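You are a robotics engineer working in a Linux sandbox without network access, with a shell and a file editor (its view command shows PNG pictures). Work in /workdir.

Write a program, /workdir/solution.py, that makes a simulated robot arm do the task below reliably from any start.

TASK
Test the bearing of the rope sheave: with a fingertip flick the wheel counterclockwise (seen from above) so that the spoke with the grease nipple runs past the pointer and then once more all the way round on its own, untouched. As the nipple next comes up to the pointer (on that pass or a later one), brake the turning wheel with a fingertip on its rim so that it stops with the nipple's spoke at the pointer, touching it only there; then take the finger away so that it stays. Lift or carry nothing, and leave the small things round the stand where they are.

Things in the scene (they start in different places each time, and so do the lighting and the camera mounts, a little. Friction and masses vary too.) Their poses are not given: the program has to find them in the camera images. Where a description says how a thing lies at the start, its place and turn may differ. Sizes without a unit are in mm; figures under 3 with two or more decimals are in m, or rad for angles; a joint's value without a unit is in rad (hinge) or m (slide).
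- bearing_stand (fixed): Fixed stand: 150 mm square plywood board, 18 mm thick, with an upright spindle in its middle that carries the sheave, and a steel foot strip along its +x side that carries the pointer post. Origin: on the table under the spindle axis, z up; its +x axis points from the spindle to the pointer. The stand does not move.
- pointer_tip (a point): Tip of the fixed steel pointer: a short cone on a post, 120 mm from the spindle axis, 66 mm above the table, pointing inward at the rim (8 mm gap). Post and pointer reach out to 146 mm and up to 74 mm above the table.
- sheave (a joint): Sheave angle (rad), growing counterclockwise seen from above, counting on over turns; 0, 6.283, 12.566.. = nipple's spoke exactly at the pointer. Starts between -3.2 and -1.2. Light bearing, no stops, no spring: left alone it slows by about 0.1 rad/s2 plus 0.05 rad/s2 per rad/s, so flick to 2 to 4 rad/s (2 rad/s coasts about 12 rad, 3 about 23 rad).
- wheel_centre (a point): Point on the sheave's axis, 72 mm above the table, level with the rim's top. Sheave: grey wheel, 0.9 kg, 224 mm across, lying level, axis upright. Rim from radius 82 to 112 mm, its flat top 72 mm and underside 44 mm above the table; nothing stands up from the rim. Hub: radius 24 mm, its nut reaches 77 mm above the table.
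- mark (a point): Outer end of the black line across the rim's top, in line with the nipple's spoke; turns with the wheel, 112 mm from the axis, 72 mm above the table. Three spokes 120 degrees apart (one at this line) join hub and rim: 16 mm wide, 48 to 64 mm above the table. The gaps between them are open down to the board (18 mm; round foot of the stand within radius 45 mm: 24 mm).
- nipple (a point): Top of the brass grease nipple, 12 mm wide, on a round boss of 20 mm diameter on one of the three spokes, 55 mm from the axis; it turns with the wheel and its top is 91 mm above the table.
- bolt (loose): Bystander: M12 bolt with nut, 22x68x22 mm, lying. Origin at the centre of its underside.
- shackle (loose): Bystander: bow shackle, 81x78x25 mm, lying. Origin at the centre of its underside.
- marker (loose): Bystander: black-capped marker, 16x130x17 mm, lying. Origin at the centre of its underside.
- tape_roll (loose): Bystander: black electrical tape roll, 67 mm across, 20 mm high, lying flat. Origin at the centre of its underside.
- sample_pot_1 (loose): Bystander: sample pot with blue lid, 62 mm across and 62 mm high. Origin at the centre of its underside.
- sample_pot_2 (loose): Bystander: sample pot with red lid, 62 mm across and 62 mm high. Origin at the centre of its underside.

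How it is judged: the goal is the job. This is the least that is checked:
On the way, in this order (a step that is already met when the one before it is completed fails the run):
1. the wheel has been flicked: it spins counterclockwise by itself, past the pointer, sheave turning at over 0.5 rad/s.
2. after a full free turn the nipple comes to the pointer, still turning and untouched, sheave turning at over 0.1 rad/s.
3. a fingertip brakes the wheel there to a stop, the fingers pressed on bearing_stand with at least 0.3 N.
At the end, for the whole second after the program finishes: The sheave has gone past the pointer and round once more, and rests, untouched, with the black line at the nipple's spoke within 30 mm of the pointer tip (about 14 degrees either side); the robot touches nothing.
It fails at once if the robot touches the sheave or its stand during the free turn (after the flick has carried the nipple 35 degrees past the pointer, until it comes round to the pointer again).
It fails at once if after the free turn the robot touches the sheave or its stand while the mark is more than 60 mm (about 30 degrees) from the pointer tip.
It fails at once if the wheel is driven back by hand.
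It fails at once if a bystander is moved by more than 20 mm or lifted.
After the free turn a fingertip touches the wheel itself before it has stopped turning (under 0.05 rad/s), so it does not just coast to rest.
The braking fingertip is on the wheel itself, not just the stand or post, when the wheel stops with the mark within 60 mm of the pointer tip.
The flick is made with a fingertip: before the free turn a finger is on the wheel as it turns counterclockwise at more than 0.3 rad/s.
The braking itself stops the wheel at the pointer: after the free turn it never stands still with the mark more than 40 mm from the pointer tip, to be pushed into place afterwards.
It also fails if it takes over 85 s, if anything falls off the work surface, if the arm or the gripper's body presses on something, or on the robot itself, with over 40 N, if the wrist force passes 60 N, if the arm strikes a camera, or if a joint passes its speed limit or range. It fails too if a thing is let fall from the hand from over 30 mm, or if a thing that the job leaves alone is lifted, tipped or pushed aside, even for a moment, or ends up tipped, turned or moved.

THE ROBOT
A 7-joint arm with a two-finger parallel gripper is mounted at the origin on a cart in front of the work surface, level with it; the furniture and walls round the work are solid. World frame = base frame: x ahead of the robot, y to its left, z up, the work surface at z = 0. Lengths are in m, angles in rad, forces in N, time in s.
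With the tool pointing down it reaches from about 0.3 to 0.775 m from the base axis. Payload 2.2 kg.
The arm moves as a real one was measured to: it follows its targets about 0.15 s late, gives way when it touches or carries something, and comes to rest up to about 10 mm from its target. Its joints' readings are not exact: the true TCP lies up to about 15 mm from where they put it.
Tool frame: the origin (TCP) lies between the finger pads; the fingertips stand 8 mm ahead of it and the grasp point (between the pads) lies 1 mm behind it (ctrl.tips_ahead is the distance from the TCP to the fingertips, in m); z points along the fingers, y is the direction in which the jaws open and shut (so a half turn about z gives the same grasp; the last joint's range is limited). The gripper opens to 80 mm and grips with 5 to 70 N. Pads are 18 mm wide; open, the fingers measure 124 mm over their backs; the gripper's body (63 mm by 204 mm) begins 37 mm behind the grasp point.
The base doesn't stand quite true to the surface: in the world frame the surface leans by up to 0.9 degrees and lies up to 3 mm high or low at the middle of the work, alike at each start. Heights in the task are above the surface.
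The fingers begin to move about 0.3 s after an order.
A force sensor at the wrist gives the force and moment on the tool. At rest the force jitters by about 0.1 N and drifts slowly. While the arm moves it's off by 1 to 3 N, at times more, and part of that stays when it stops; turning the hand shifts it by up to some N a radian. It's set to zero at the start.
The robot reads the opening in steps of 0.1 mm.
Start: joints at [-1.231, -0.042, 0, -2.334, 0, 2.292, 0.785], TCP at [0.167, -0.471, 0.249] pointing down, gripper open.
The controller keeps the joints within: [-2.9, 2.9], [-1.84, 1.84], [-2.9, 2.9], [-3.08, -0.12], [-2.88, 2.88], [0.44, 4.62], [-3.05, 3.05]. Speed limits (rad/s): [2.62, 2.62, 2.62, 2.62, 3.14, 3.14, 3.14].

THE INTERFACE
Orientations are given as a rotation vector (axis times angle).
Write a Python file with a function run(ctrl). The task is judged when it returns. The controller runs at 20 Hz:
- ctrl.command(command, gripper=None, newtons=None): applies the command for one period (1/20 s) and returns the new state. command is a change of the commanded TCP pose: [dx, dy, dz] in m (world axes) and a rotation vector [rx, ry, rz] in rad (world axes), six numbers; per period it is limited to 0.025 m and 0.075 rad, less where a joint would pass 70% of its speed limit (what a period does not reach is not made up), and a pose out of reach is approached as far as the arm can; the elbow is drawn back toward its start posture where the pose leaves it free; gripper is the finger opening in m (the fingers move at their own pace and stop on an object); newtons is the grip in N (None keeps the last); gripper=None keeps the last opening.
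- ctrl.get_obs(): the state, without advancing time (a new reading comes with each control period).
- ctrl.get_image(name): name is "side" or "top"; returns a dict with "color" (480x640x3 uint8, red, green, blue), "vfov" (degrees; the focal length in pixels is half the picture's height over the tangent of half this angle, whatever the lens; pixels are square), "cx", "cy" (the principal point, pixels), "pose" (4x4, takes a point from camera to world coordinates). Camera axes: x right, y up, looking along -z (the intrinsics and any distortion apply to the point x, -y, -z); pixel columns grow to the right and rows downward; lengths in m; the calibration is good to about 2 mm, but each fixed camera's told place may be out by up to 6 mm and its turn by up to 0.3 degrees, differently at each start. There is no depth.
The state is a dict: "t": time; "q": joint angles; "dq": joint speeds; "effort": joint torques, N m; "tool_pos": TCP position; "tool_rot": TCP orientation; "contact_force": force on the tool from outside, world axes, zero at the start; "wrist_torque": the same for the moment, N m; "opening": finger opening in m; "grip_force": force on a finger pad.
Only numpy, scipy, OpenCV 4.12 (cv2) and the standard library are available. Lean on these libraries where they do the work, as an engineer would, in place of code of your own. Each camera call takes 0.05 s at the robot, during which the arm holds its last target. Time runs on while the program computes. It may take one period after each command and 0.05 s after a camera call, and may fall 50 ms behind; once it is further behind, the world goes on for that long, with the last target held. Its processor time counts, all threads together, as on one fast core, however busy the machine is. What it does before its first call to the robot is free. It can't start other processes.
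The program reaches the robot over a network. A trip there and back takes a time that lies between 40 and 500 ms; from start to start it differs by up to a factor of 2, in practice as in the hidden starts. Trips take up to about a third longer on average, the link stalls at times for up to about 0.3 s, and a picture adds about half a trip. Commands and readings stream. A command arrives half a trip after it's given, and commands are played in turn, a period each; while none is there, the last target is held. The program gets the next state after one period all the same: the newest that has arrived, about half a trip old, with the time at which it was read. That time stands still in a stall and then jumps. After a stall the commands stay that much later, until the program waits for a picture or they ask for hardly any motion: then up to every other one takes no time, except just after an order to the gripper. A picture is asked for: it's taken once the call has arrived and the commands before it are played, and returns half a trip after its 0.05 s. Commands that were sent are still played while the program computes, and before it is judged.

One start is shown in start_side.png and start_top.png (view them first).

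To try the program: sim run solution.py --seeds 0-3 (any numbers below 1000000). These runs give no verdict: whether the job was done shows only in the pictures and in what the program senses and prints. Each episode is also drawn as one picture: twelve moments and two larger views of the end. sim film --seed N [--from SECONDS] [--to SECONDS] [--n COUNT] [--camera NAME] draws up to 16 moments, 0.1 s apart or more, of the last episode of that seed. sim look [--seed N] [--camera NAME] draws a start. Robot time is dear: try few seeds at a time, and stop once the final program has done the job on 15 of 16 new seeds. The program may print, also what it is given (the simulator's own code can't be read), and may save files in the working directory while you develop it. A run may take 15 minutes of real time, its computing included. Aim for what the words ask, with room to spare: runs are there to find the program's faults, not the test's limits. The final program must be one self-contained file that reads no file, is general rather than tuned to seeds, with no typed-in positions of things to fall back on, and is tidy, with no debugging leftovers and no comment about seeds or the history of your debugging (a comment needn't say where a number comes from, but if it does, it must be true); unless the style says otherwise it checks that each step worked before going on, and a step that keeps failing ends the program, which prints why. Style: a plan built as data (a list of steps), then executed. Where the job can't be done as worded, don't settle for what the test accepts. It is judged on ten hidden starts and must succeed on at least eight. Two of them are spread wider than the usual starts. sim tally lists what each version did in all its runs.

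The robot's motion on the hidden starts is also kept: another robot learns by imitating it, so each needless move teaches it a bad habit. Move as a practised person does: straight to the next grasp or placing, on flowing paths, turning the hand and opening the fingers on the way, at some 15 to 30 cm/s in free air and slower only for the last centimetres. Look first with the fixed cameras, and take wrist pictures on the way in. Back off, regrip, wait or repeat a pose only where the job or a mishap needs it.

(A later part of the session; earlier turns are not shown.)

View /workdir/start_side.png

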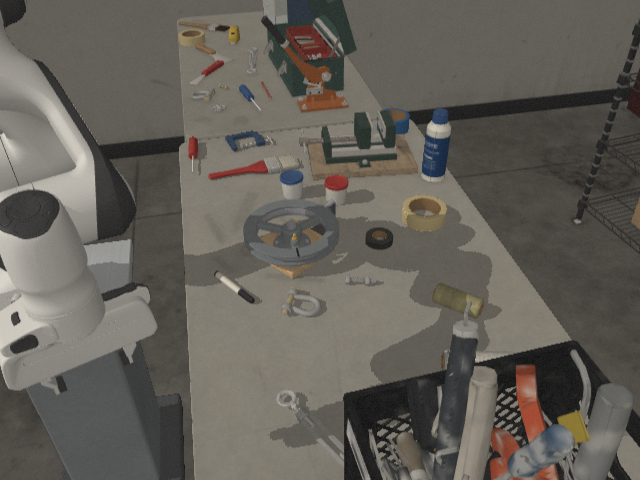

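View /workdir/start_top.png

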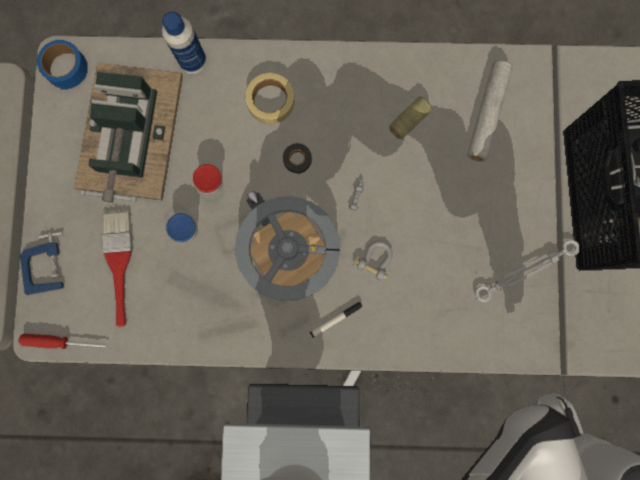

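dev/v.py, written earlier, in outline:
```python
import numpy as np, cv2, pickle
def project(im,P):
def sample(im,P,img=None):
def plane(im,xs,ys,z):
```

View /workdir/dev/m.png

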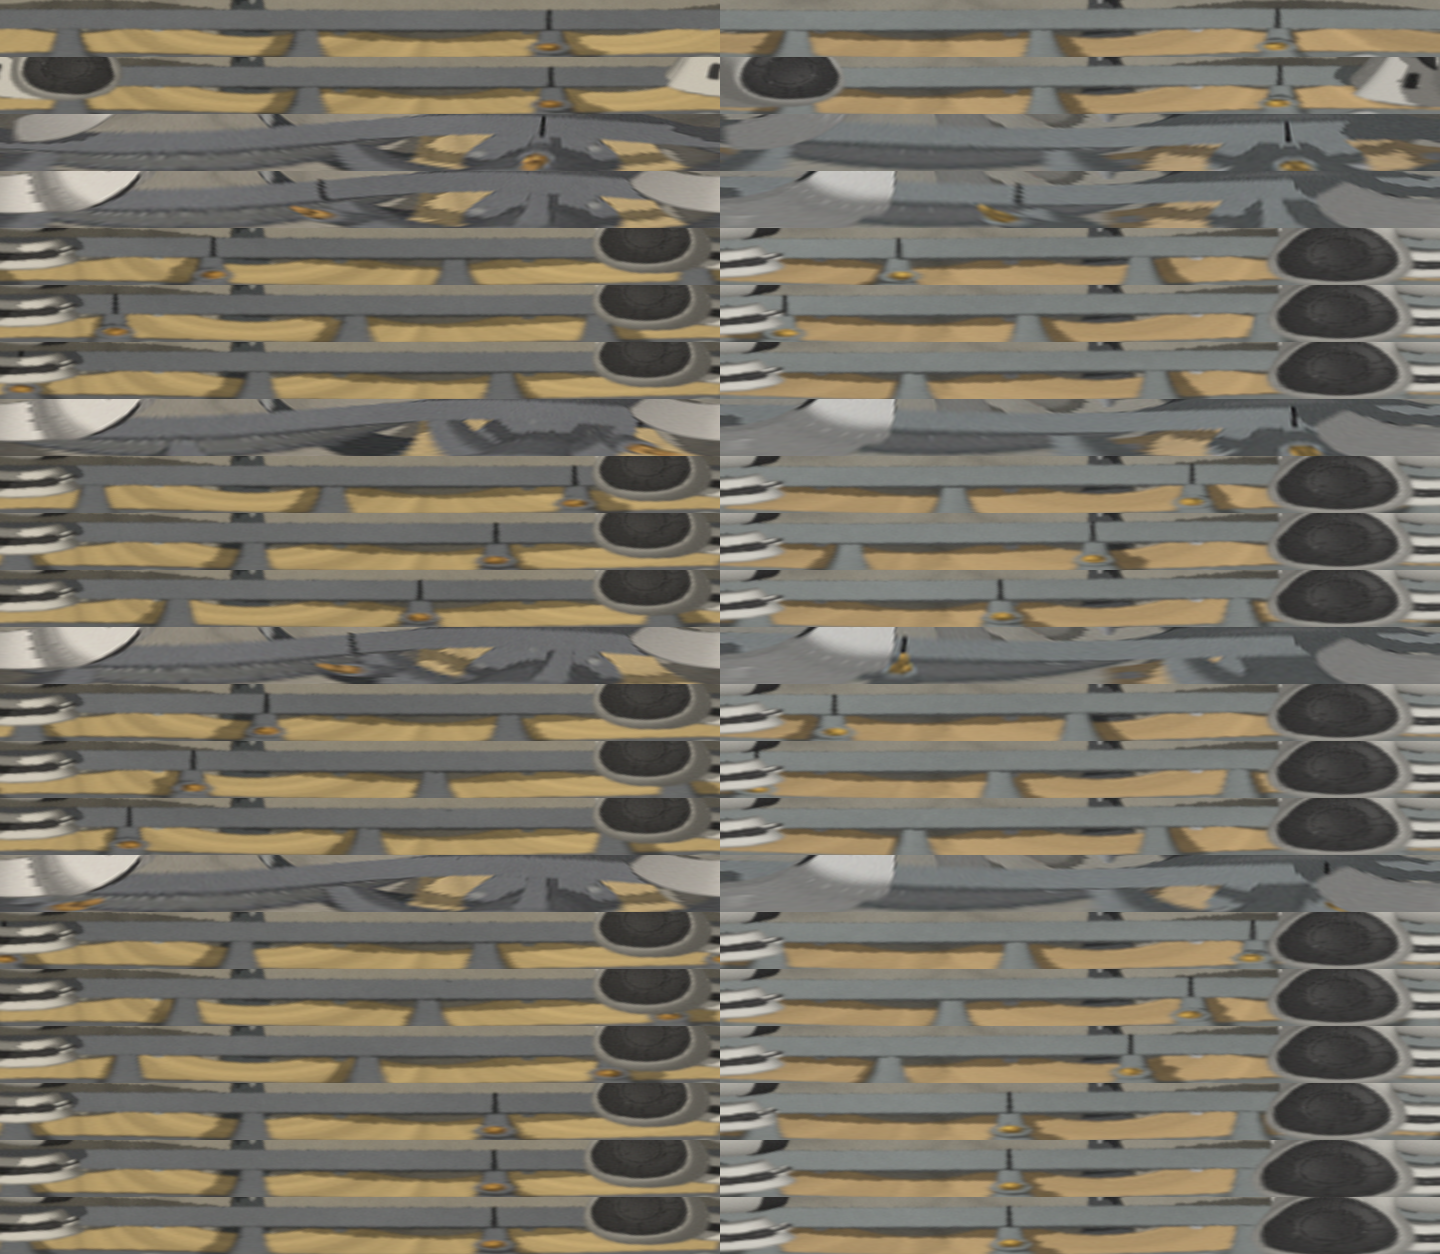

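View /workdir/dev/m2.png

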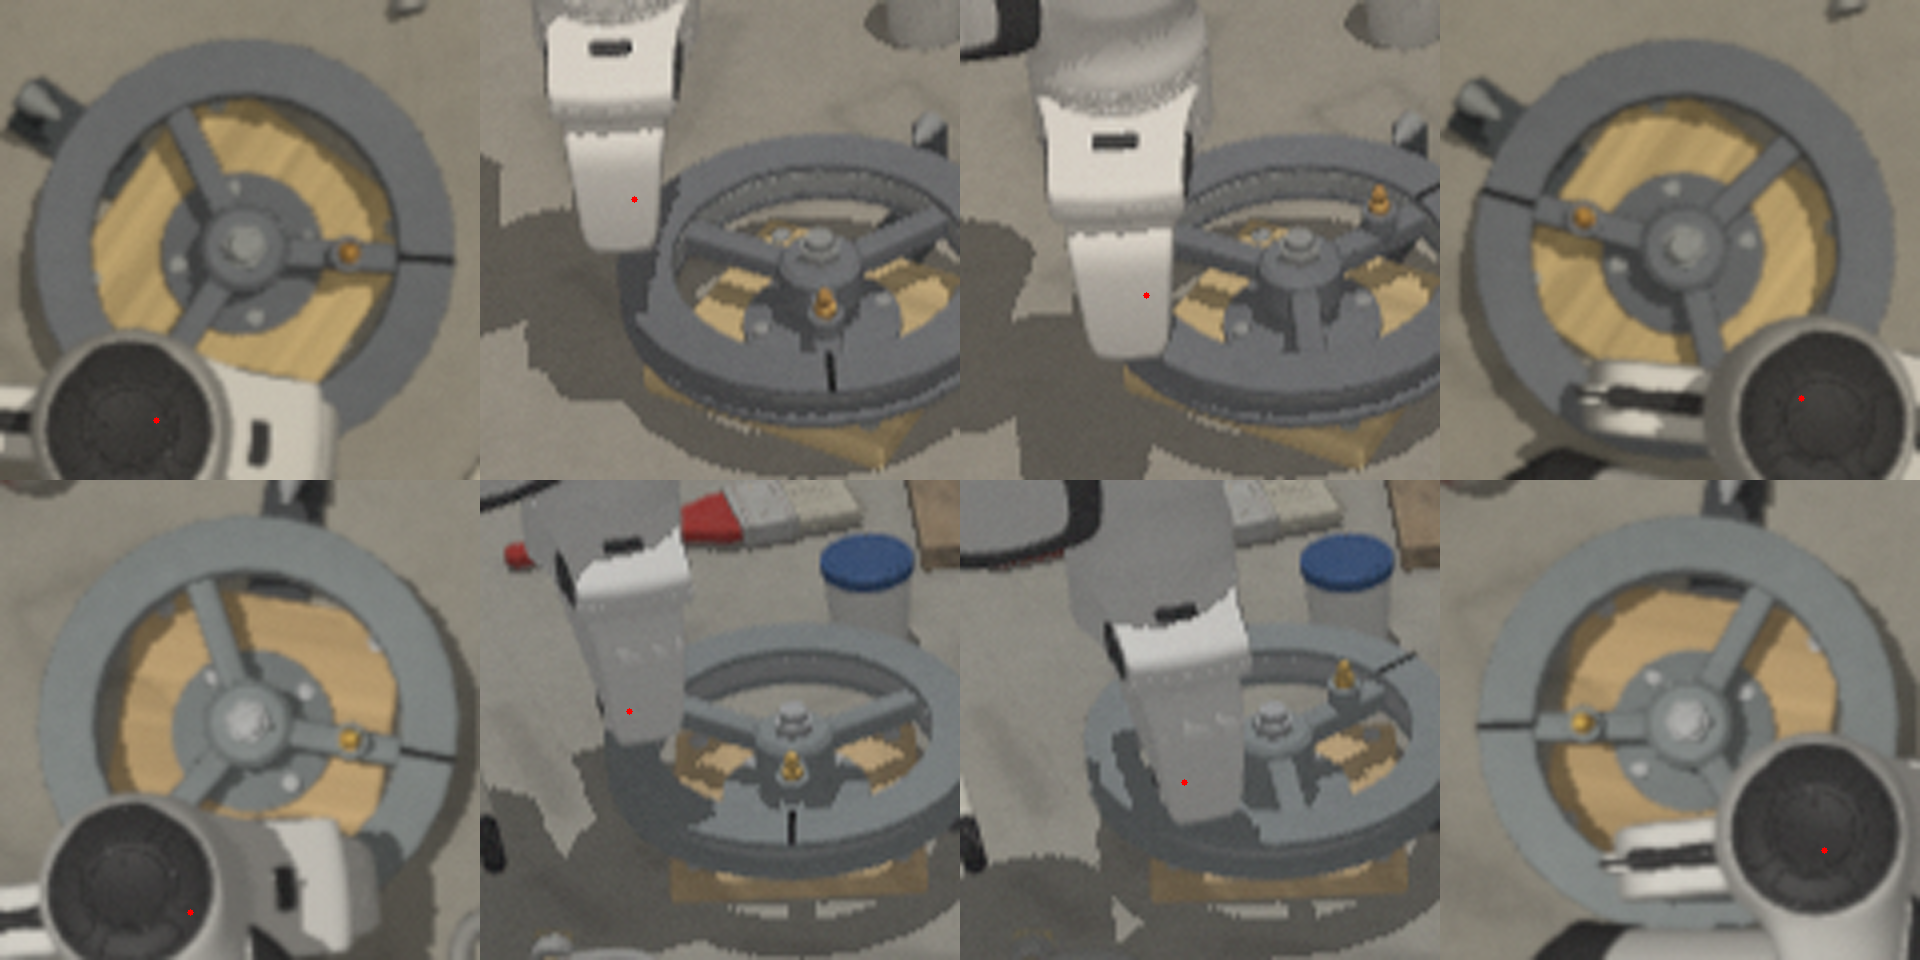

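```bash
cd /workdir; cat > dev/a2.py <<'E'
import pickle,sys,numpy as np,cv2
sys.path.insert(0,'dev'); from v import *
from scipy.optimize import least_squares
np.set_printoptions(suppress=True,linewidth=200,precision=3)
def mark(im,c):
    R,A=np.meshgrid(np.arange(0.086,0.1095,0.002),np.radians(np.arange(0,360,0.5)),indexing='ij')
    P=sample(im,np.dstack([c[0]+R*np.cos(A),c[1]+R*np.sin(A),R*0+.072])).astype('f').mean(2)
    B=P.reshape(3,4,-1).mean(1); l,r=np.roll(B,7,1),np.roll(B,-7,1)
    s=(1-B/np.minimum(l,r)).min(0); i=s.argmax(); s2=np.roll(s,-i)[10:-10].max()
    w=np.clip(np.roll(s,4-i)[:9]-s[i]/2,0,None)
    return np.radians((i+(w@np.arange(-4,5))/w.sum())*.5),s[i],s2
for f in sys.argv[1:]:
    L=pickle.load(open(f,'rb')); I=[e for e in L if e[0]=='i' and e[1]=='top']; c,_,_=find(I[0][2]); M=[]
    for e in I:
        m=mark(e[2],c); print(np.array([e[3]['t'],e[4]['t'],*m])); M.append([e[3]['t'],e[4]['t'],*m])
    M=np.array(M)[2:-3]; M=M[M[:,3]>.3]; th=M[:,2].copy()
    for i in range(1,len(th)): th[i]=th[i-1]+(th[i]-th[i-1])%(2*np.pi)
    for w in (0,.25,.5,.75,1):
        t=M[:,0]*(1-w)+M[:,1]*w; t=t-t[0]
        def g(p):
            a,b=.1*p[2],.05*p[2]; return p[0]+(p[1]+a/b)*(1-np.exp(-b*t))/b-a/b*t-th
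        r=least_squares(g,[th[0],2,1]); print(w,r.x,r.fun.std(),r.fun)
E
python3 dev/a2.py dev/logs/00[01]*
```

```text
[0.    0.267 4.639 0.503 0.007]
[5.358 5.758 4.622 0.518 0.082]
[7.783 8.183 1.285 0.516 0.061]
[8.183 8.567 2.137 0.534 0.048]
[8.567 8.958 2.496 0.03  0.008]
[9.308 9.675 4.414 0.53  0.034]
[ 9.675 10.05   5.101  0.507  0.029]
[10.05  10.4    5.765  0.513  0.039]
[10.775 11.167  0.818  0.525  0.035]
[11.167 11.542  1.459  0.514  0.048]
[11.542 11.917  2.018  0.507  0.023]
[12.3   12.65   2.487  0.037  0.007]
[12.65  12.975  2.492  0.04   0.008]
[12.975 13.4    2.499  0.023  0.009]
[14.567 15.017  5.108  0.526  0.061]
[16.033 16.442  5.117  0.505  0.056]
[16.442 16.833  5.117  0.508  0.056]
0 [1.282 2.177 0.81 ] 0.01995937959314023 [-0.004  0.002 -0.005  0.004  0.03  -0.034 -0.02   0.027]
0.25 [1.284 2.191 0.843] 0.01644310954497627 [-0.002 -0.    -0.007  0.008  0.022 -0.025 -0.02   0.023]
0.5 [1.286 2.205 0.875] 0.013618341252339504 [ 0.    -0.002 -0.008  0.011  0.015 -0.016 -0.02   0.02 ]
0.75 [1.288 2.218 0.908] 0.011979325111526905 [ 0.002 -0.004 -0.009  0.015  0.008 -0.007 -0.021  0.016]
1 [1.29  2.232 0.941] 0.01201627417138274 [ 0.004 -0.006 -0.011  0.019  0.     0.002 -0.021  0.013]
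[0.    0.267 4.562 0.533 0.006]
[5.717 6.175 4.543 0.51  0.081]
[8.317 8.775 1.586 0.511 0.008]
[8.775 9.208 2.581 0.5   0.004]
[9.208 9.65  2.339 0.008 0.007]
[10.058 10.458  5.31   0.499  0.006]
[10.458 10.85   6.175  0.489  0.009]
[10.85  11.35   0.699  0.523  0.005]
[11.767 12.158  2.146  0.515  0.005]
[12.158 12.617  0.319  0.009  0.005]
[12.617 13.058  5.708  0.006  0.004]
[13.475 13.875  4.779  0.505  0.004]
[13.875 14.292  5.32   0.519  0.005]
[14.292 14.742  5.844  0.514  0.006]
[15.908 16.4    0.621  0.527  0.006]
[17.433 17.917  0.623  0.514  0.027]
[17.917 18.358  0.624  0.507  0.037]
0 [1.556 2.377 1.029] 0.04674944558602157 [-0.03   0.04   0.054 -0.026 -0.097  0.063  0.007 -0.005 -0.006]
0.25 [1.561 2.387 1.043] 0.03606449690920122 [-0.025  0.035  0.042 -0.041 -0.059  0.054  0.001 -0.007 -0.   ]
0.5 [1.567 2.396 1.058] 0.029348653508509286 [-0.019  0.03   0.029 -0.055 -0.021  0.045 -0.006 -0.009  0.006]
0.75 [1.572 2.406 1.072] 0.029499180424762225 [-0.013  0.026  0.017 -0.069  0.017  0.036 -0.012 -0.012  0.011]
1 [1.579 2.415 1.087] 0.03646527073909642 [-0.007  0.021  0.004 -0.083  0.055  0.027 -0.019 -0.014  0.017]
```

```bash
cd /workdir; cat > solution.py <<'E'
"""Flick the rope sheave, let it coast, and brake it with the nipple at the pointer.

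The top camera gives the wheel's axis, the pointer and the black line. The rim's height is
found by touch. The shut fingertips drag the rim's top up to speed and lift off, then hover
over the rim while a coasting law is fitted to pictures of the line. That law says when to press.

All times are on the "send clock", the time shown by the newest state when a call is made.
Pictures and commands are both late by the same trip on that clock, so the trip drops out.
"""
from collections import namedtuple

import cv2
import numpy as np
from scipy.interpolate import BPoly
from scipy.ndimage import center_of_mass, gaussian_filter1d, uniform_filter1d
from scipy.optimize import approx_fprime, brentq, least_squares
from scipy.spatial.transform import Rotation, Slerp

TURN = 2 * np.pi
PERIOD = 0.05
UP = np.array([0.0, 0.0, 1.0])

# The sheave and its stand.
RIM_TOP, RIM_INNER, RIM_OUTER = 0.072, 0.082, 0.112
DRY_DRAG, VISCOUS_DRAG = 0.1, 0.05      # rad/s2, and rad/s2 per rad/s
DRAG_SPREAD = 0.15                      # relative uncertainty of each before it is measured
AT_POINTER = np.radians(14)

# Reaching the rim. Bearings are counted from the point of the rim nearest the robot.
TRAVEL_SPEED, TRAVEL_ACCEL, TRAVEL_DECEL = 0.28, 0.6, 0.35
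TRACK_RADIUS = 0.095
LANDING_BEARING = -0.75
HEIGHT_DOUBT = 0.022                    # the rim is felt for this far above and below its height
FEEL_SPEED = 0.016
LEAD = 0.4                              # forward travel per unit of descent: never drag backwards
TOUCH_FORCE = 3.0
PRESS_DEPTH = 0.006                     # target below the rim's top; the arm gives way

# Flicking.
RELEASE_TRAVEL = 0.7                    # rad the wheel has turned when the finger leaves it
WANTED_RUN_OUT = 4.2                    # rad of coast left at the pass meant for braking
FOLLOW_THROUGH, HOVER = 0.013, 0.005    # heights over the rim

# Braking.
LEAST_RUN_OUT = 0.6                     # a pass with less coast left is not worth waiting for
BRAKE_SPEED = 0.04
ARM_LAG = 0.15
BRAKE_LAG = 0.19                        # the arm's lag plus the wheel's stopping time
LINK_STALL = 0.3
STAMP_NOISE = 0.018
LIFT = 0.05


class StepFailed(Exception):
    """A step's check did not pass."""


def wrap(angle):
    return (angle + np.pi) % TURN - np.pi


def ease(fraction):
    f = np.clip(fraction, 0.0, 1.0)
    return f * f * (3 - 2 * f)


# ---------------------------------------------------------------- vision

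BEARINGS = np.radians(np.arange(0, 360, 0.5))


def sample(picture, x, y, z):
    """Colours that the picture shows at a grid of world points at height z."""
    pose = picture["pose"]
    p = (np.dstack([x, y, np.full_like(x, z)]) - pose[:3, 3]) @ pose[:3, :3]
    focal = picture["color"].shape[0] / 2 / np.tan(np.radians(picture["vfov"]) / 2)
    u = picture["cx"] - focal * p[..., 0] / p[..., 2]
    v = picture["cy"] + focal * p[..., 1] / p[..., 2]
    return cv2.remap(picture["color"], u.astype(np.float32), v.astype(np.float32),
                     cv2.INTER_CUBIC, borderMode=cv2.BORDER_REPLICATE).astype(np.float32)


def ring(picture, centre, inner, outer, z, bands=1):
    """Mean brightness against bearing in each of some bands of a ring round the axis."""
    r, a = np.meshgrid(np.linspace(inner, outer, 12), BEARINGS, indexing="ij")
    grey = sample(picture, centre[0] + r * np.cos(a), centre[1] + r * np.sin(a), z).mean(axis=2)
    return grey.reshape(bands, -1, len(BEARINGS)).mean(axis=1) + 1.0


def peak_bearing(score, reach):
    """Bearing of the middle of the highest peak of a score over BEARINGS."""
    top = score.argmax()
    weight = np.clip(np.roll(score, reach - top)[:2 * reach + 1] - score[top] / 2, 0, None)
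    return BEARINGS[top] + BEARINGS[1] * (center_of_mass(weight)[0] - reach)


def find_axis(picture):
    """Where edges best line up with the rim's two circles, or None."""
    cell = 0.002
    xs, ys = np.arange(0.2, 0.95, cell), np.arange(-0.55, 0.55, cell)
    plan = cv2.GaussianBlur(sample(picture, *np.meshgrid(xs, ys, indexing="ij"), RIM_TOP),
                            (0, 0), 0.8)
    slope = (cv2.Sobel(plan, -1, 0, 1) + 1j * cv2.Sobel(plan, -1, 1, 0)) / 8
    edge = (slope ** 2).sum(axis=2) / ((abs(slope) ** 2).sum(axis=2) + 9)
    k = np.arange(-60, 61) * cell
    offset = k[:, None] + 1j * k[None, :]
    circles = sum(np.exp(-0.5 * ((abs(offset) - r) / cell) ** 2) for r in (RIM_INNER, RIM_OUTER))
    kernel = circles / circles.sum() * np.exp(2j * np.angle(offset))
    score = sum(cv2.filter2D(part(edge).copy(), -1, part(kernel).copy())
                for part in (np.real, np.imag))
    if score.max() < 0.45:
        return None
    i, j = center_of_mass(np.clip(score - 0.8 * score.max(), 0, None))
    return np.array([xs[0] + i * cell, ys[0] + j * cell])


def find_line(picture, centre):
    """Bearing of the thin dark line right across the rim, or None if it is hidden."""
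    grey = ring(picture, centre, RIM_INNER + 0.004, RIM_OUTER - 0.004, RIM_TOP, bands=3)
    beside = np.minimum(np.roll(grey, 7, axis=1), np.roll(grey, -7, axis=1))
    score = (1 - grey / beside).min(axis=0)
    return peak_bearing(score, 4) if score.max() > 0.27 else None


def find_pointer(picture, centre):
    """Bearing of the bright cone with the dark foot strip on both sides of it, or None."""
    cone = gaussian_filter1d(ring(picture, centre, 0.125, 0.137, 0.068)[0], 1.5, mode="wrap")
    ridge = 1 - np.maximum(np.roll(cone, 8), np.roll(cone, -8)) / cone
    foot = uniform_filter1d(ring(picture, centre, 0.122, 0.136, 0.04)[0], 24, mode="wrap")
    darkness = 1 - foot / np.median(foot)
    score = np.clip(ridge, 0, None) * np.clip(darkness, 0, None)
    return peak_bearing(score, 6) if score.max() > 0.02 else None


# ---------------------------------------------------------------- the coasting wheel

class Coast:
    """Sheave angle against time, fitted to sightings of the line.

    The parameters are the angle and the speed at release and the logs of the two drag factors.
    """

    def __init__(self, release_time, angle, speed):
        self.release_time = release_time
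        self.prior = np.array([angle, speed, 0.0, 0.0])
        self.prior_sigma = np.array([0.4, 0.6, DRAG_SPREAD, DRAG_SPREAD])
        self.params = self.prior.copy()
        self.covariance = np.diag(self.prior_sigma ** 2)
        self.cycles = []        # how long each picture took
        self.sightings = []     # (middle of the picture call, its length, unwrapped angle)

    @staticmethod
    def law(params, elapsed):
        """Angle and speed some time after release."""
        angle, speed = params[0], max(params[1], 0.0)
        dry, viscous = np.exp(params[2:]) * (DRY_DRAG, VISCOUS_DRAG)
        bias = dry / viscous
        t = np.minimum(elapsed, np.log1p(speed / bias) / viscous)
        now = (speed + bias) * np.exp(-viscous * t) - bias
        return angle + (speed - now) / viscous - bias * t, now

    def at(self, time):
        return self.law(self.params, time - self.release_time)

    def time_of(self, angle):
        return brentq(lambda t: self.at(t)[0] - angle, self.release_time, self.release_time + 100)

    def rest(self):
        """The angle at which the wheel would stop by itself, and its standard deviation."""
        def end(params):
            return self.law(params, np.inf)[0]
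        slope = approx_fprime(self.params, end)
        return end(self.params), np.sqrt(slope @ self.covariance @ slope)

    @property
    def cycle(self):
        return np.median(self.cycles)

    def add(self, asked, returned, angle):
        """Take in one picture; angle is None if the line was hidden."""
        self.cycles.append(returned - asked)
        if angle is None:
            return
        middle = (asked + returned) / 2
        expected = self.at(middle - self.cycle / 2)[0]
        self.sightings.append((middle, returned - asked, expected + wrap(angle - expected)))

        middles, lengths, angles = np.array(self.sightings).T
        elapsed = middles - self.cycle / 2 - self.release_time
        # A call that took long was stalled, and it is open whether before or after the exposure.
        doubt = np.hypot(STAMP_NOISE, (lengths - self.cycle) / 2)
        sigma = np.hypot(0.008, doubt * self.law(self.params, elapsed)[1])
        fit = least_squares(lambda p: np.r_[(self.law(p, elapsed)[0] - angles) / sigma,
                                            (p - self.prior) / self.prior_sigma],
                            self.params, loss="huber", f_scale=2.5, max_nfev=30)
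        self.params = fit.x
        self.covariance = np.linalg.inv(fit.jac.T @ fit.jac + 0.1 * np.diag(self.prior_sigma ** -2))


def speed_to_coast(distance):
    """The speed from which a wheel with the usual drag coasts this far."""
    return brentq(lambda w: Coast.law(np.array([0, w, 0, 0]), np.inf)[0] - distance, 0, 10)


# ---------------------------------------------------------------- the arm

class Arm:
    """Keeps the commanded pose, the newest state and the send clock."""

    def __init__(self, ctrl):
        self.ctrl = ctrl
        self.state = ctrl.get_obs()
        self.target = np.array(self.state["tool_pos"])
        self.rotation = Rotation.from_rotvec(self.state["tool_rot"])
        self.stamps = [self.state["t"]]

    @property
    def height(self):
        return self.state["tool_pos"][2]

    @property
    def upward_force(self):
        return self.state["contact_force"][2]

    def step(self, position, rotation=None, **grip):
        rotation = self.rotation if rotation is None else rotation
        change = np.r_[position - self.target, (rotation * self.rotation.inv()).as_rotvec()]
        self.state = self.ctrl.command(change, **grip)
        self.target, self.rotation = np.array(position), rotation
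        self.stamps.append(self.state["t"])

    def hold(self, seconds=PERIOD):
        for _ in range(round(seconds / PERIOD)):
            self.step(self.target)

    def rise(self, height, seconds=0.5):
        start, count = self.target, round(seconds / PERIOD)
        for i in range(1, count + 1):
            self.step(start + UP * height * ease(i / count))

    def picture(self):
        """A top picture and the times at which it was asked for and came back."""
        asked = self.now()
        picture = self.ctrl.get_image("top")
        self.state = self.ctrl.get_obs()
        self.stamps = [self.state["t"]]
        return picture, asked, self.state["t"]

    def now(self):
        """The send clock, averaged over recent states, leaving out those held up by a stall."""
        recent = np.array(self.stamps[-20:])
        recent += PERIOD * np.arange(len(recent))[::-1]
        return recent[recent > recent.max() - 0.09].mean()


# ---------------------------------------------------------------- the steps

class Job:
    """What the steps have found out so far."""

    def __init__(self, ctrl):
        self.arm = Arm(ctrl)
        self.rim_height = RIM_TOP + ctrl.tips_ahead     # TCP height at which the tips meet the rim
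        self.centre = self.pointer = self.start_angle = None
        self.bearing = LANDING_BEARING                  # where the finger is over the rim
        self.free_force = 0.0                           # upward force read when touching nothing
        self.coast = self.press_time = None

    @property
    def heading(self):
        return np.arctan2(self.centre[1], self.centre[0])

    def over_rim(self, bearing, height):
        a = self.heading + np.pi + bearing
        return np.r_[self.centre + TRACK_RADIUS * np.array([np.cos(a), np.sin(a)]),
                     self.rim_height + height]

    def sink(self, distance):
        """One period's descent, drifting a little the way the wheel is to turn."""
        self.bearing += LEAD * distance / TRACK_RADIUS
        self.arm.step(self.over_rim(self.bearing, self.arm.target[2] - self.rim_height - distance))

    def touching(self):
        return self.arm.upward_force - self.free_force > TOUCH_FORCE

    def sight(self):
        """Times of a new picture and the sheave angle in it, within a turn (None if hidden)."""
        picture, asked, returned = self.arm.picture()
        line = find_line(picture, self.centre)
        return asked, returned, None if line is None else wrap(line - self.pointer)


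def survey(job):
    picture = job.arm.picture()[0]
    job.centre = find_axis(picture)
    if job.centre is None:
        raise StepFailed("no wheel in the picture")
    job.pointer, line = find_pointer(picture, job.centre), find_line(picture, job.centre)
    if job.pointer is None or line is None:
        raise StepFailed("the pointer or the black line cannot be made out")
    job.start_angle = (line - job.pointer) % TURN - TURN
    return f"axis at {np.round(job.centre, 3)}, sheave at {job.start_angle:.2f} rad"


def reach(job):
    """One curve to just over the rim, turning the hand and shutting the fingers on the way."""
    arm = job.arm
    end = job.over_rim(job.bearing, HEIGHT_DOUBT)
    above = job.over_rim(job.bearing - 0.15, HEIGHT_DOUBT + 0.08)
    knots = np.array([arm.target, (arm.target + above) / 2, above, end])
    curve = BPoly(knots[:, None], [0, 1])(np.linspace(0, 1, 400))
    along = np.r_[0, np.linalg.norm(np.diff(curve, axis=0), axis=1).cumsum()]
    down = Rotation.from_euler("xz", [np.pi, job.heading])
    turning = Slerp([0, 1], Rotation.concatenate([arm.rotation, down]))
    done, speed, forces = 0.0, 0.0, []
    while done < along[-1]:
        speed = min(speed + TRAVEL_ACCEL * PERIOD, TRAVEL_SPEED,
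                    np.sqrt(FEEL_SPEED ** 2 + 2 * TRAVEL_DECEL * (along[-1] - done)))
        done += speed * PERIOD
        arm.step(np.array([np.interp(done, along, axis) for axis in curve.T]),
                 turning(ease(done / (0.9 * along[-1]))), gripper=0.0, newtons=40)
        forces.append(arm.upward_force)
    job.free_force = np.median(forces[-20:])
    if arm.state["opening"] > 0.005:
        raise StepFailed("the fingers did not shut")
    return "fingers shut, over the rim"


def land(job):
    """Sink until two readings in a row show the rim pushing back."""
    arm, felt = job.arm, {}
    while len(felt) < 2:
        if arm.target[2] < job.rim_height - HEIGHT_DOUBT - 2 * PRESS_DEPTH:
            raise StepFailed("felt no rim under the fingertip")
        job.sink(FEEL_SPEED * PERIOD)
        felt = {**felt, arm.state["t"]: arm.height} if job.touching() else {}
    job.rim_height = min(felt.values())
    return f"rim felt with the TCP at {job.rim_height:.4f} m"


def flick(job):
    """Drag the rim up to speed, lift off at full speed and come to hover over it."""
    arm = job.arm
    release_angle = job.start_angle + RELEASE_TRAVEL
    speed = speed_to_coast(2 * TURN - release_angle + WANTED_RUN_OUT)
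    lift_off = 0.45
    times = np.arange(1, 23) * PERIOD
    rates = np.interp(times, [0, 0.35, lift_off + 0.15, lift_off + 0.35], [0, speed, speed, 0])
    heights = np.interp(times, [0, 0.15, lift_off, lift_off + 0.15, lift_off + 0.3, times[-1]],
                        [arm.target[2] - job.rim_height, -PRESS_DEPTH, -PRESS_DEPTH,
                         FOLLOW_THROUGH, FOLLOW_THROUGH, HOVER])
    job.coast = Coast(arm.now() + lift_off + ARM_LAG, release_angle, speed)
    for rate, height in zip(rates, heights):
        job.bearing += rate * PERIOD
        arm.step(job.over_rim(job.bearing, height))
    return f"aimed for {speed:.2f} rad/s"


def check_spin(job):
    """See that the finger is clear and that the wheel has the speed for its free turn."""
    arm, coast = job.arm, job.coast
    while len(coast.sightings) < 2:
        if arm.now() > coast.release_time + 6:
            raise StepFailed("the black line does not come into view")
        coast.add(*job.sight())
    if job.touching() or arm.height < job.rim_height + HOVER / 3:
        raise StepFailed("the fingertip is not clear of the rim")
    rest, sigma = coast.rest()
    if rest + 2 * sigma < TURN:
        raise StepFailed(f"the wheel turns at only {coast.at(arm.now())[1]:.2f} rad/s")
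    return f"released at {coast.params[1]:.2f} rad/s"


def watch(job):
    """Follow the wheel up to the last, slowest pass that it is sure to make."""
    arm, coast = job.arm, job.coast
    passing = TURN
    while True:
        rest, sigma = coast.rest()
        aim = min(passing, rest - 0.1)
        if aim + 2 * sigma < passing - AT_POINTER:
            raise StepFailed("the wheel will stop short of the pointer")
        descent = (arm.height - job.rim_height) / BRAKE_SPEED
        job.press_time = coast.time_of(aim) - descent - BRAKE_LAG
        spare = job.press_time - arm.now()
        if spare > coast.cycle + LINK_STALL + 2 * PERIOD:
            coast.add(*job.sight())
        elif spare < -PERIOD or rest - 2 * sigma > passing + TURN + LEAST_RUN_OUT:
            passing += TURN
        elif aim < passing - AT_POINTER:
            raise StepFailed("the wheel will stop short of the pointer")
        else:
            return (f"{round(passing / TURN)} free turns, "
                    f"coming up at {coast.at(coast.time_of(aim))[1]:.2f} rad/s")


def brake(job):
    arm, forces = job.arm, [job.arm.upward_force]
    while arm.now() + PERIOD < job.press_time:
        arm.hold()
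        forces.append(arm.upward_force)
    job.free_force = np.median(forces)
    job.sink(BRAKE_SPEED * (arm.now() + PERIOD - job.press_time))
    while arm.target[2] > job.rim_height - PRESS_DEPTH:
        job.sink(BRAKE_SPEED * PERIOD)
    pressed = 0
    for _ in range(30):
        arm.hold()
        pressed += job.touching()
        if pressed == 3:
            return f"pressing with {arm.upward_force - job.free_force:.1f} N"
    raise StepFailed("the fingertip did not bear on the rim")


def let_go(job):
    job.arm.rise(LIFT)


def confirm(job):
    first, second = job.sight()[2], job.sight()[2]
    if job.touching() or job.arm.height < job.rim_height + LIFT / 3:
        raise StepFailed("the fingertip is not clear of the rim")
    if first is None or second is None:
        raise StepFailed("the black line is not in view")
    if abs(wrap(second - first)) > 0.015:
        raise StepFailed("the wheel is still turning")
    if abs(second) > AT_POINTER:
        raise StepFailed(f"the wheel rests {np.degrees(second):+.1f} degrees from the pointer")
    return f"at rest {np.degrees(second):+.1f} degrees from the pointer"


# Only looking is tried again: the wheel may not be touched twice or pushed into place.
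Step = namedtuple("Step", "name action tries")
PLAN = [
    Step("find the wheel", survey, 3),
    Step("reach over the rim", reach, 1),
    Step("land on the rim", land, 1),
    Step("flick", flick, 1),
    Step("check the spin", check_spin, 1),
    Step("watch it coast", watch, 1),
    Step("brake", brake, 1),
    Step("let go", let_go, 1),
    Step("check the result", confirm, 2),
]


def run(ctrl):
    job = Job(ctrl)
    for step in PLAN:
        for _ in range(step.tries):
            try:
                print(f"{step.name}: {step.action(job) or 'done'}")
                break
            except StepFailed as failure:
                print(f"{step.name} failed: {failure}")
        else:
            if job.arm.target[2] < job.rim_height + HOVER:
                job.arm.rise(LIFT)
            print(f"Stopped: could not {step.name}.")
            return
E
for s in $(seq 12 59); do sim look --seed $s --camera top >/dev/null; done; ls pics | wc -l
cat > dev/a3.py <<'E'
import pickle,sys,numpy as np,cv2,glob,time
sys.path.insert(0,'.'); import solution as S
D=pickle.load(open('dev/probe_2358.pkl','rb')); out=[]
fs=sorted(glob.glob('pics/look_*'),key=lambda f:int(f[10:-4]))[4:]
for f in fs:
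    im=dict(D['top']); im['color']=cv2.imread(f)[...,::-1].copy()
    t=time.process_time(); c=S.find_axis(im); t=time.process_time()-t
    p=S.find_pointer(im,c); l=S.find_line(im,c)
    cone = S.gaussian_filter1d(S.ring(im, c, 0.125, 0.137, 0.068)[0], 1.5, mode="wrap")
    ridge = 1 - np.maximum(np.roll(cone, 8), np.roll(cone, -8)) / cone
    foot = S.uniform_filter1d(S.ring(im, c, 0.122, 0.136, 0.04)[0], 24, mode="wrap")
    dk=1-foot/np.median(foot); sc=np.clip(ridge,0,None)*np.clip(dk,0,None); i=sc.argmax()
    print(f,c.round(3),'%.0f %.2f'%(np.degrees(S.wrap(p)),(l-p)%S.TURN-S.TURN),'ridge %.2f dark %.2f sc %.3f next %.3f t %.2f'%(ridge[i],dk[i],sc[i],np.roll(sc,-i)[7:-7].max(),t))
    R,A=np.meshgrid(np.arange(0.17,0.10,-0.0005),p+np.radians(np.arange(18,-18.1,-0.2)),indexing='ij')
    k=S.sample(im,c[0]+R*np.cos(A),c[1]+R*np.sin(A),.068)[...,::-1].astype('uint8').copy(); k[:30,90]=(0,0,255);k[110:,90]=(0,0,255); out.append(k)
cv2.imwrite('dev/m.png',np.vstack([np.hstack(out[i:i+10]) for i in range(0,len(out)-9,10)]))
E
python3 dev/a3.py
```

View /workdir/dev/m.png

```text
68
pics/look_5.png [0.513 0.059] -9 -1.57 ridge 0.43 dark 0.42 sc 0.182 next 0.001 t 0.05
pics/look_6.png [ 0.515 -0.036] 55 -2.59 ridge 0.37 dark 0.43 sc 0.158 next 0.006 t 0.04
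pics/look_7.png [ 0.614 -0.187] -62 -1.99 ridge 0.38 dark 0.60 sc 0.230 next 0.021 t 0.04
pics/look_8.png [ 0.576 -0.013] 14 -3.02 ridge 0.51 dark 0.47 sc 0.239 next 0.004 t 0.04
pics/look_9.png [ 0.561 -0.008] -16 -1.98 ridge 0.52 dark 0.53 sc 0.276 next 0.002 t 0.04
pics/look_10.png [ 0.541 -0.062] -19 -3.09 ridge 0.55 dark 0.52 sc 0.284 next 0.000 t 0.04
pics/look_11.png [ 0.601 -0.104] -20 -1.22 ridge 0.44 dark 0.46 sc 0.201 next 0.001 t 0.04
pics/look_12.png [0.561 0.168] -8 -2.59 ridge 0.26 dark 0.55 sc 0.143 next 0.001 t 0.04
pics/look_13.png [0.514 0.084] 29 -1.45 ridge 0.60 dark 0.51 sc 0.304 next 0.001 t 0.04
pics/look_14.png [0.617 0.013] 16 -1.76 ridge 0.39 dark 0.51 sc 0.201 next 0.007 t 0.04
pics/look_15.png [ 0.571 -0.032] -43 -2.16 ridge 0.44 dark 0.44 sc 0.195 next 0.000 t 0.04
pics/look_16.png [ 0.53  -0.097] -36 -2.91 ridge 0.54 dark 0.45 sc 0.242 next 0.008 t 0.04
pics/look_17.png [0.638 0.016] -46 -2.49 ridge 0.23 dark 0.47 sc 0.111 next 0.004 t 0.04
pics/look_18.png [0.632 0.131] -27 -3.05 ridge 0.13 dark 0.39 sc 0.052 next 0.001 t 0.04
pics/look_19.png [0.48  0.006] 49 -1.91 ridge 0.57 dark 0.47 sc 0.269 next 0.007 t 0.04
pics/look_20.png [0.641 0.085] -40 -2.06 ridge 0.11 dark 0.44 sc 0.048 next 0.002 t 0.04
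pics/look_21.png [ 0.549 -0.011] -6 -1.96 ridge 0.50 dark 0.50 sc 0.254 next 0.003 t 0.04
pics/look_22.png [ 0.569 -0.012] -10 -2.77 ridge 0.47 dark 0.48 sc 0.225 next 0.003 t 0.04
pics/look_23.png [0.581 0.001] -41 -1.25 ridge 0.26 dark 0.42 sc 0.111 next 0.002 t 0.04
pics/look_24.png [0.616 0.054] -40 -2.58 ridge 0.21 dark 0.44 sc 0.092 next 0.001 t 0.04
pics/look_25.png [ 0.592 -0.001] 5 -2.37 ridge 0.51 dark 0.39 sc 0.199 next 0.061 t 0.04
pics/look_26.png [0.557 0.067] -27 -1.93 ridge 0.30 dark 0.39 sc 0.117 next 0.003 t 0.04
pics/look_27.png [ 0.506 -0.013] 23 -2.29 ridge 0.62 dark 0.42 sc 0.263 next 0.007 t 0.04
pics/look_28.png [0.517 0.052] -22 -1.89 ridge 0.50 dark 0.30 sc 0.152 next 0.002 t 0.04
pics/look_29.png [ 0.535 -0.109] -23 -2.08 ridge 0.61 dark 0.55 sc 0.332 next 0.004 t 0.04
pics/look_30.png [ 0.605 -0.093] -14 -3.20 ridge 0.40 dark 0.43 sc 0.170 next 0.004 t 0.04
pics/look_31.png [ 0.507 -0.048] 10 -1.57 ridge 0.53 dark 0.38 sc 0.200 next 0.001 t 0.04
pics/look_32.png [0.567 0.035] -29 -1.33 ridge 0.44 dark 0.48 sc 0.214 next 0.003 t 0.04
pics/look_33.png [0.515 0.197] -6 -3.10 ridge 0.20 dark 0.49 sc 0.099 next 0.007 t 0.04
pics/look_34.png [0.556 0.084] -3 -2.94 ridge 0.42 dark 0.42 sc 0.175 next 0.002 t 0.04
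pics/look_35.png [ 0.51  -0.098] -13 -1.63 ridge 0.51 dark 0.44 sc 0.224 next 0.004 t 0.04
pics/look_36.png [ 0.547 -0.139] -19 -1.84 ridge 0.40 dark 0.50 sc 0.201 next 0.016 t 0.04
pics/look_37.png [ 0.49  -0.044] -17 -1.82 ridge 0.54 dark 0.48 sc 0.259 next 0.001 t 0.04
pics/look_38.png [ 0.472 -0.094] -16 -2.03 ridge 0.46 dark 0.39 sc 0.178 next 0.003 t 0.04
pics/look_39.png [0.571 0.009] 18 -2.24 ridge 0.46 dark 0.41 sc 0.186 next 0.001 t 0.04
pics/look_40.png [ 0.588 -0.127] 46 -3.01 ridge 0.29 dark 0.41 sc 0.120 next 0.000 t 0.04
pics/look_41.png [ 0.549 -0.123] -18 -1.83 ridge 0.44 dark 0.44 sc 0.195 next 0.002 t 0.04
pics/look_42.png [0.535 0.057] 20 -2.57 ridge 0.49 dark 0.52 sc 0.256 next 0.004 t 0.04
pics/look_43.png [0.552 0.006] 9 -1.33 ridge 0.45 dark 0.47 sc 0.211 next 0.003 t 0.04
pics/look_44.png [0.62  0.036] 4 -2.04 ridge 0.50 dark 0.48 sc 0.239 next 0.001 t 0.04
pics/look_45.png [ 0.551 -0.041] -51 -1.80 ridge 0.39 dark 0.44 sc 0.175 next 0.001 t 0.04
pics/look_46.png [0.522 0.056] 52 -1.50 ridge 0.47 dark 0.44 sc 0.204 next 0.002 t 0.04
pics/look_47.png [ 0.552 -0.047] 1 -3.01 ridge 0.38 dark 0.41 sc 0.155 next 0.004 t 0.04
pics/look_48.png [ 0.592 -0.034] 31 -2.02 ridge 0.43 dark 0.49 sc 0.211 next 0.002 t 0.04
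pics/look_49.png [ 0.579 -0.024] 41 -2.88 ridge 0.49 dark 0.43 sc 0.212 next 0.005 t 0.04
pics/look_50.png [ 0.503 -0.119] 1 -2.18 ridge 0.44 dark 0.49 sc 0.218 next 0.003 t 0.04
pics/look_51.png [ 0.61  -0.124] 13 -1.33 ridge 0.32 dark 0.49 sc 0.157 next 0.001 t 0.04
pics/look_52.png [ 0.528 -0.008] -19 -1.26 ridge 0.55 dark 0.47 sc 0.257 next 0.003 t 0.04
pics/look_53.png [0.488 0.018] 42 -1.89 ridge 0.43 dark 0.39 sc 0.166 next 0.004 t 0.04
pics/look_54.png [ 0.611 -0.018] 30 -1.88 ridge 0.40 dark 0.44 sc 0.177 next 0.003 t 0.04
pics/look_55.png [ 0.526 -0.036] 34 -2.72 ridge 0.58 dark 0.44 sc 0.254 next 0.010 t 0.04
pics/look_56.png [ 0.604 -0.086] -27 -1.62 ridge 0.52 dark 0.52 sc 0.272 next 0.001 t 0.04
pics/look_57.png [ 0.587 -0.05 ] -27 -2.09 ridge 0.52 dark 0.41 sc 0.210 next 0.004 t 0.04
pics/look_58.png [ 0.578 -0.127] 45 -3.00 ridge 0.21 dark 0.44 sc 0.091 next 0.002 t 0.04
pics/look_59.png [0.606 0.055] 20 -3.03 ridge 0.41 dark 0.42 sc 0.172 next 0.001 t 0.04
pics/look_60.png [0.619 0.058] -37 -2.19 ridge 0.20 dark 0.53 sc 0.106 next 0.007 t 0.04
pics/look_61.png [ 0.577 -0.109] 22 -2.11 ridge 0.31 dark 0.41 sc 0.126 next 0.003 t 0.04
pics/look_62.png [ 0.522 -0.141] -15 -2.41 ridge 0.48 dark 0.46 sc 0.222 next 0.001 t 0.04
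pics/look_63.png [ 0.556 -0.069] -44 -1.51 ridge 0.47 dark 0.40 sc 0.187 next 0.004 t 0.04
pics/look_64.png [0.553 0.142] 22 -2.83 ridge 0.37 dark 0.44 sc 0.163 next 0.001 t 0.04
```

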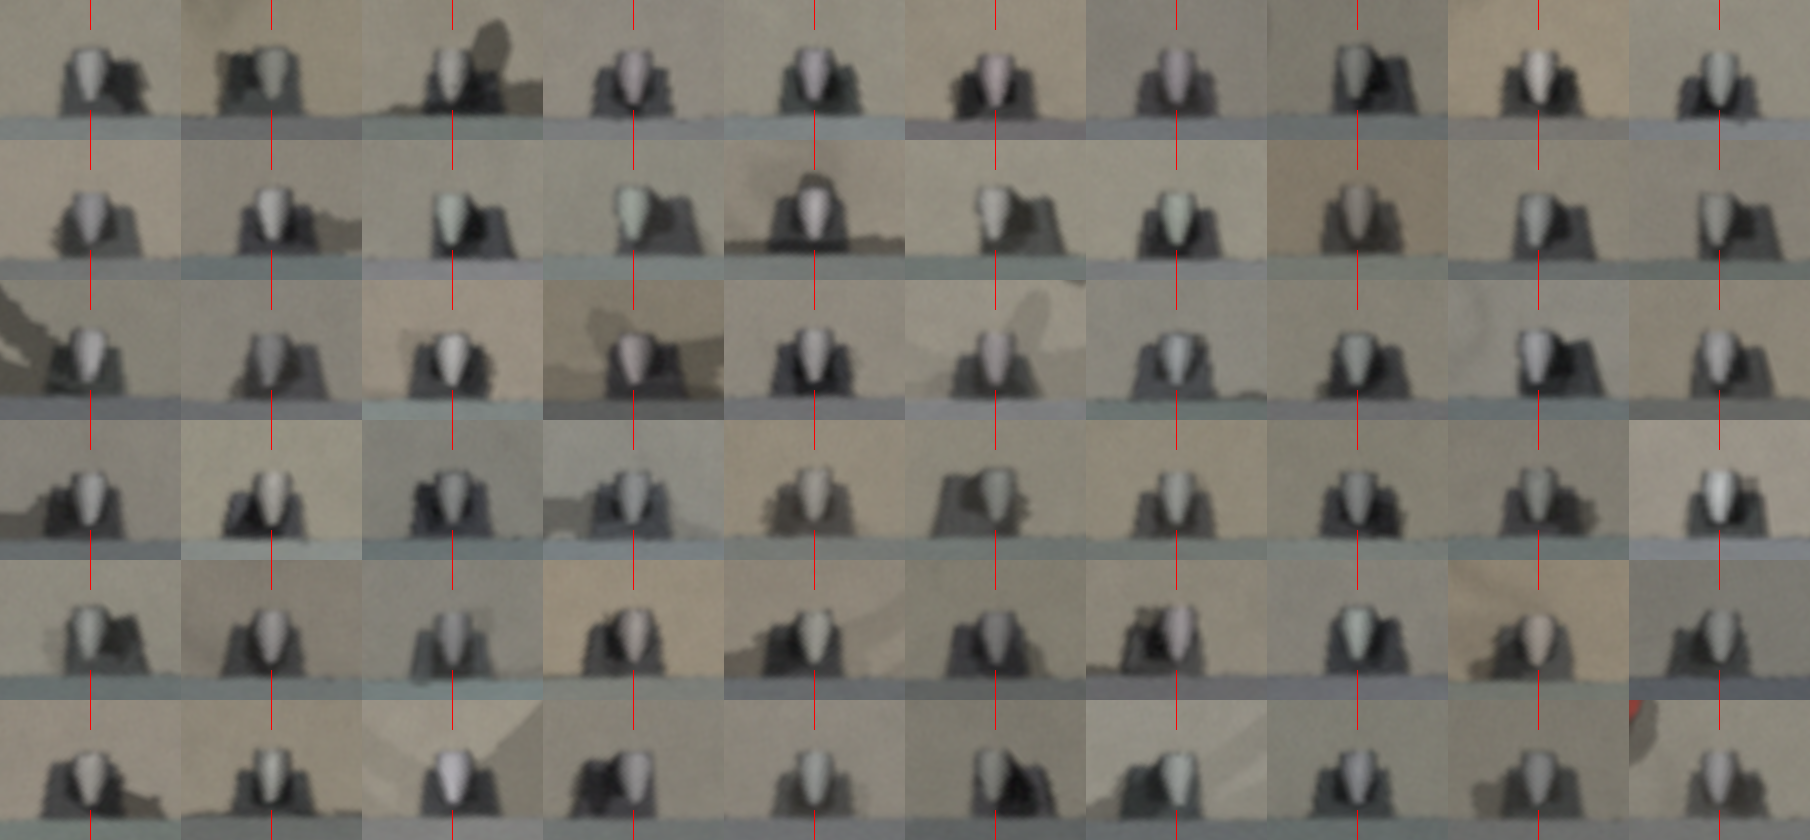

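```bash
cd /workdir; cat > dev/a4.py <<'E'
import pickle,sys,numpy as np,cv2,glob,time
sys.path.insert(0,'.'); import solution as S
D=pickle.load(open('dev/probe_2358.pkl','rb')); A=[]
for f in sorted(glob.glob('pics/look_*'),key=lambda f:int(f[10:-4]))[4:]:
    im=dict(D['top']); im['color']=cv2.imread(f)[...,::-1].copy(); c=S.find_axis(im); A.append((im,c,S.find_pointer(im,c)))
for r0,r1 in [(.125,.137),(.122,.132),(.124,.132),(.122,.128),(.124,.134)]:
  for k in (5,6,7,8):
   for pw in (1,2):
    o=[]
    for im,c,p in A:
        cone = S.gaussian_filter1d(S.ring(im, c, r0,r1, 0.068)[0], 1, mode="wrap")
        ridge = 1 - np.maximum(np.roll(cone, k), np.roll(cone, -k)) / cone
        foot = S.uniform_filter1d(S.ring(im, c, 0.120, 0.134, 0.04)[0], 24, mode="wrap")
        dk=1-foot/np.median(foot); sc=np.clip(ridge,0,None)*np.clip(dk,0,None)**pw; i=sc.argmax()
        o.append([ridge[i],sc[i],np.roll(sc,-i)[7:-7].max()/sc[i],abs(np.degrees(S.wrap(S.peak_bearing(sc,6)-p)))])
    o=np.array(o); print(r0,r1,k,pw,o.min(0)[:2].round(3),o.max(0)[2:].round(2))
E
python3 dev/a4.py
```

```text
0.125 0.137 5 1 [0.197 0.076] [0.26 0.84]
0.125 0.137 5 2 [0.197 0.029] [0.22 0.81]
0.125 0.137 6 1 [0.196 0.078] [0.25 0.57]
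0.125 0.137 6 2 [0.188 0.03 ] [0.22 0.56]
0.125 0.137 7 1 [0.173 0.072] [0.27 0.3 ]
0.125 0.137 7 2 [0.173 0.029] [0.23 0.29]
0.125 0.137 8 1 [0.132 0.059] [0.29 0.16]
0.125 0.137 8 2 [0.132 0.026] [0.24 0.19]
0.122 0.132 5 1 [0.175 0.076] [0.18 0.87]
0.122 0.132 5 2 [0.175 0.029] [0.15 0.84]
0.122 0.132 6 1 [0.156 0.068] [0.2  0.54]
0.122 0.132 6 2 [0.156 0.027] [0.17 0.53]
0.122 0.132 7 1 [0.101 0.045] [0.22 0.36]
0.122 0.132 7 2 [0.101 0.02 ] [0.18 0.37]
0.122 0.132 8 1 [0.045 0.02 ] [0.23 0.32]
0.122 0.132 8 2 [0.045 0.009] [0.19 0.33]
0.124 0.132 5 1 [0.19 0.08] [0.2  0.84]
0.124 0.132 5 2 [0.19  0.031] [0.18 0.81]
0.124 0.132 6 1 [0.164 0.073] [0.24 0.54]
0.124 0.132 6 2 [0.164 0.029] [0.2  0.51]
0.124 0.132 7 1 [0.119 0.053] [0.25 0.36]
0.124 0.132 7 2 [0.119 0.024] [0.22 0.37]
0.124 0.132 8 1 [0.069 0.031] [0.26 0.32]
0.124 0.132 8 2 [0.069 0.014] [0.22 0.33]
0.122 0.128 5 1 [0.212 0.083] [0.12 0.8 ]
0.122 0.128 5 2 [0.212 0.032] [0.1  0.75]
0.122 0.128 6 1 [0.171 0.074] [0.11 0.55]
0.122 0.128 6 2 [0.171 0.03 ] [0.1  0.55]
0.122 0.128 7 1 [0.093 0.042] [0.12 0.34]
0.122 0.128 7 2 [0.093 0.019] [0.11 0.35]
0.122 0.128 8 1 [0.023 0.01 ] [0.26 0.36]
0.122 0.128 8 2 [0.023 0.005] [0.11 0.41]
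0.124 0.134 5 1 [0.2   0.079] [0.25 0.85]
0.124 0.134 5 2 [0.2  0.03] [0.21 0.82]
0.124 0.134 6 1 [0.176 0.074] [0.25 0.55]
0.124 0.134 6 2 [0.176 0.029] [0.22 0.53]
0.124 0.134 7 1 [0.14  0.063] [0.29 0.34]
0.124 0.134 7 2 [0.14  0.027] [0.25 0.35]
0.124 0.134 8 1 [0.092 0.041] [0.31 0.27]
0.124 0.134 8 2 [0.092 0.018] [0.26 0.28]
```

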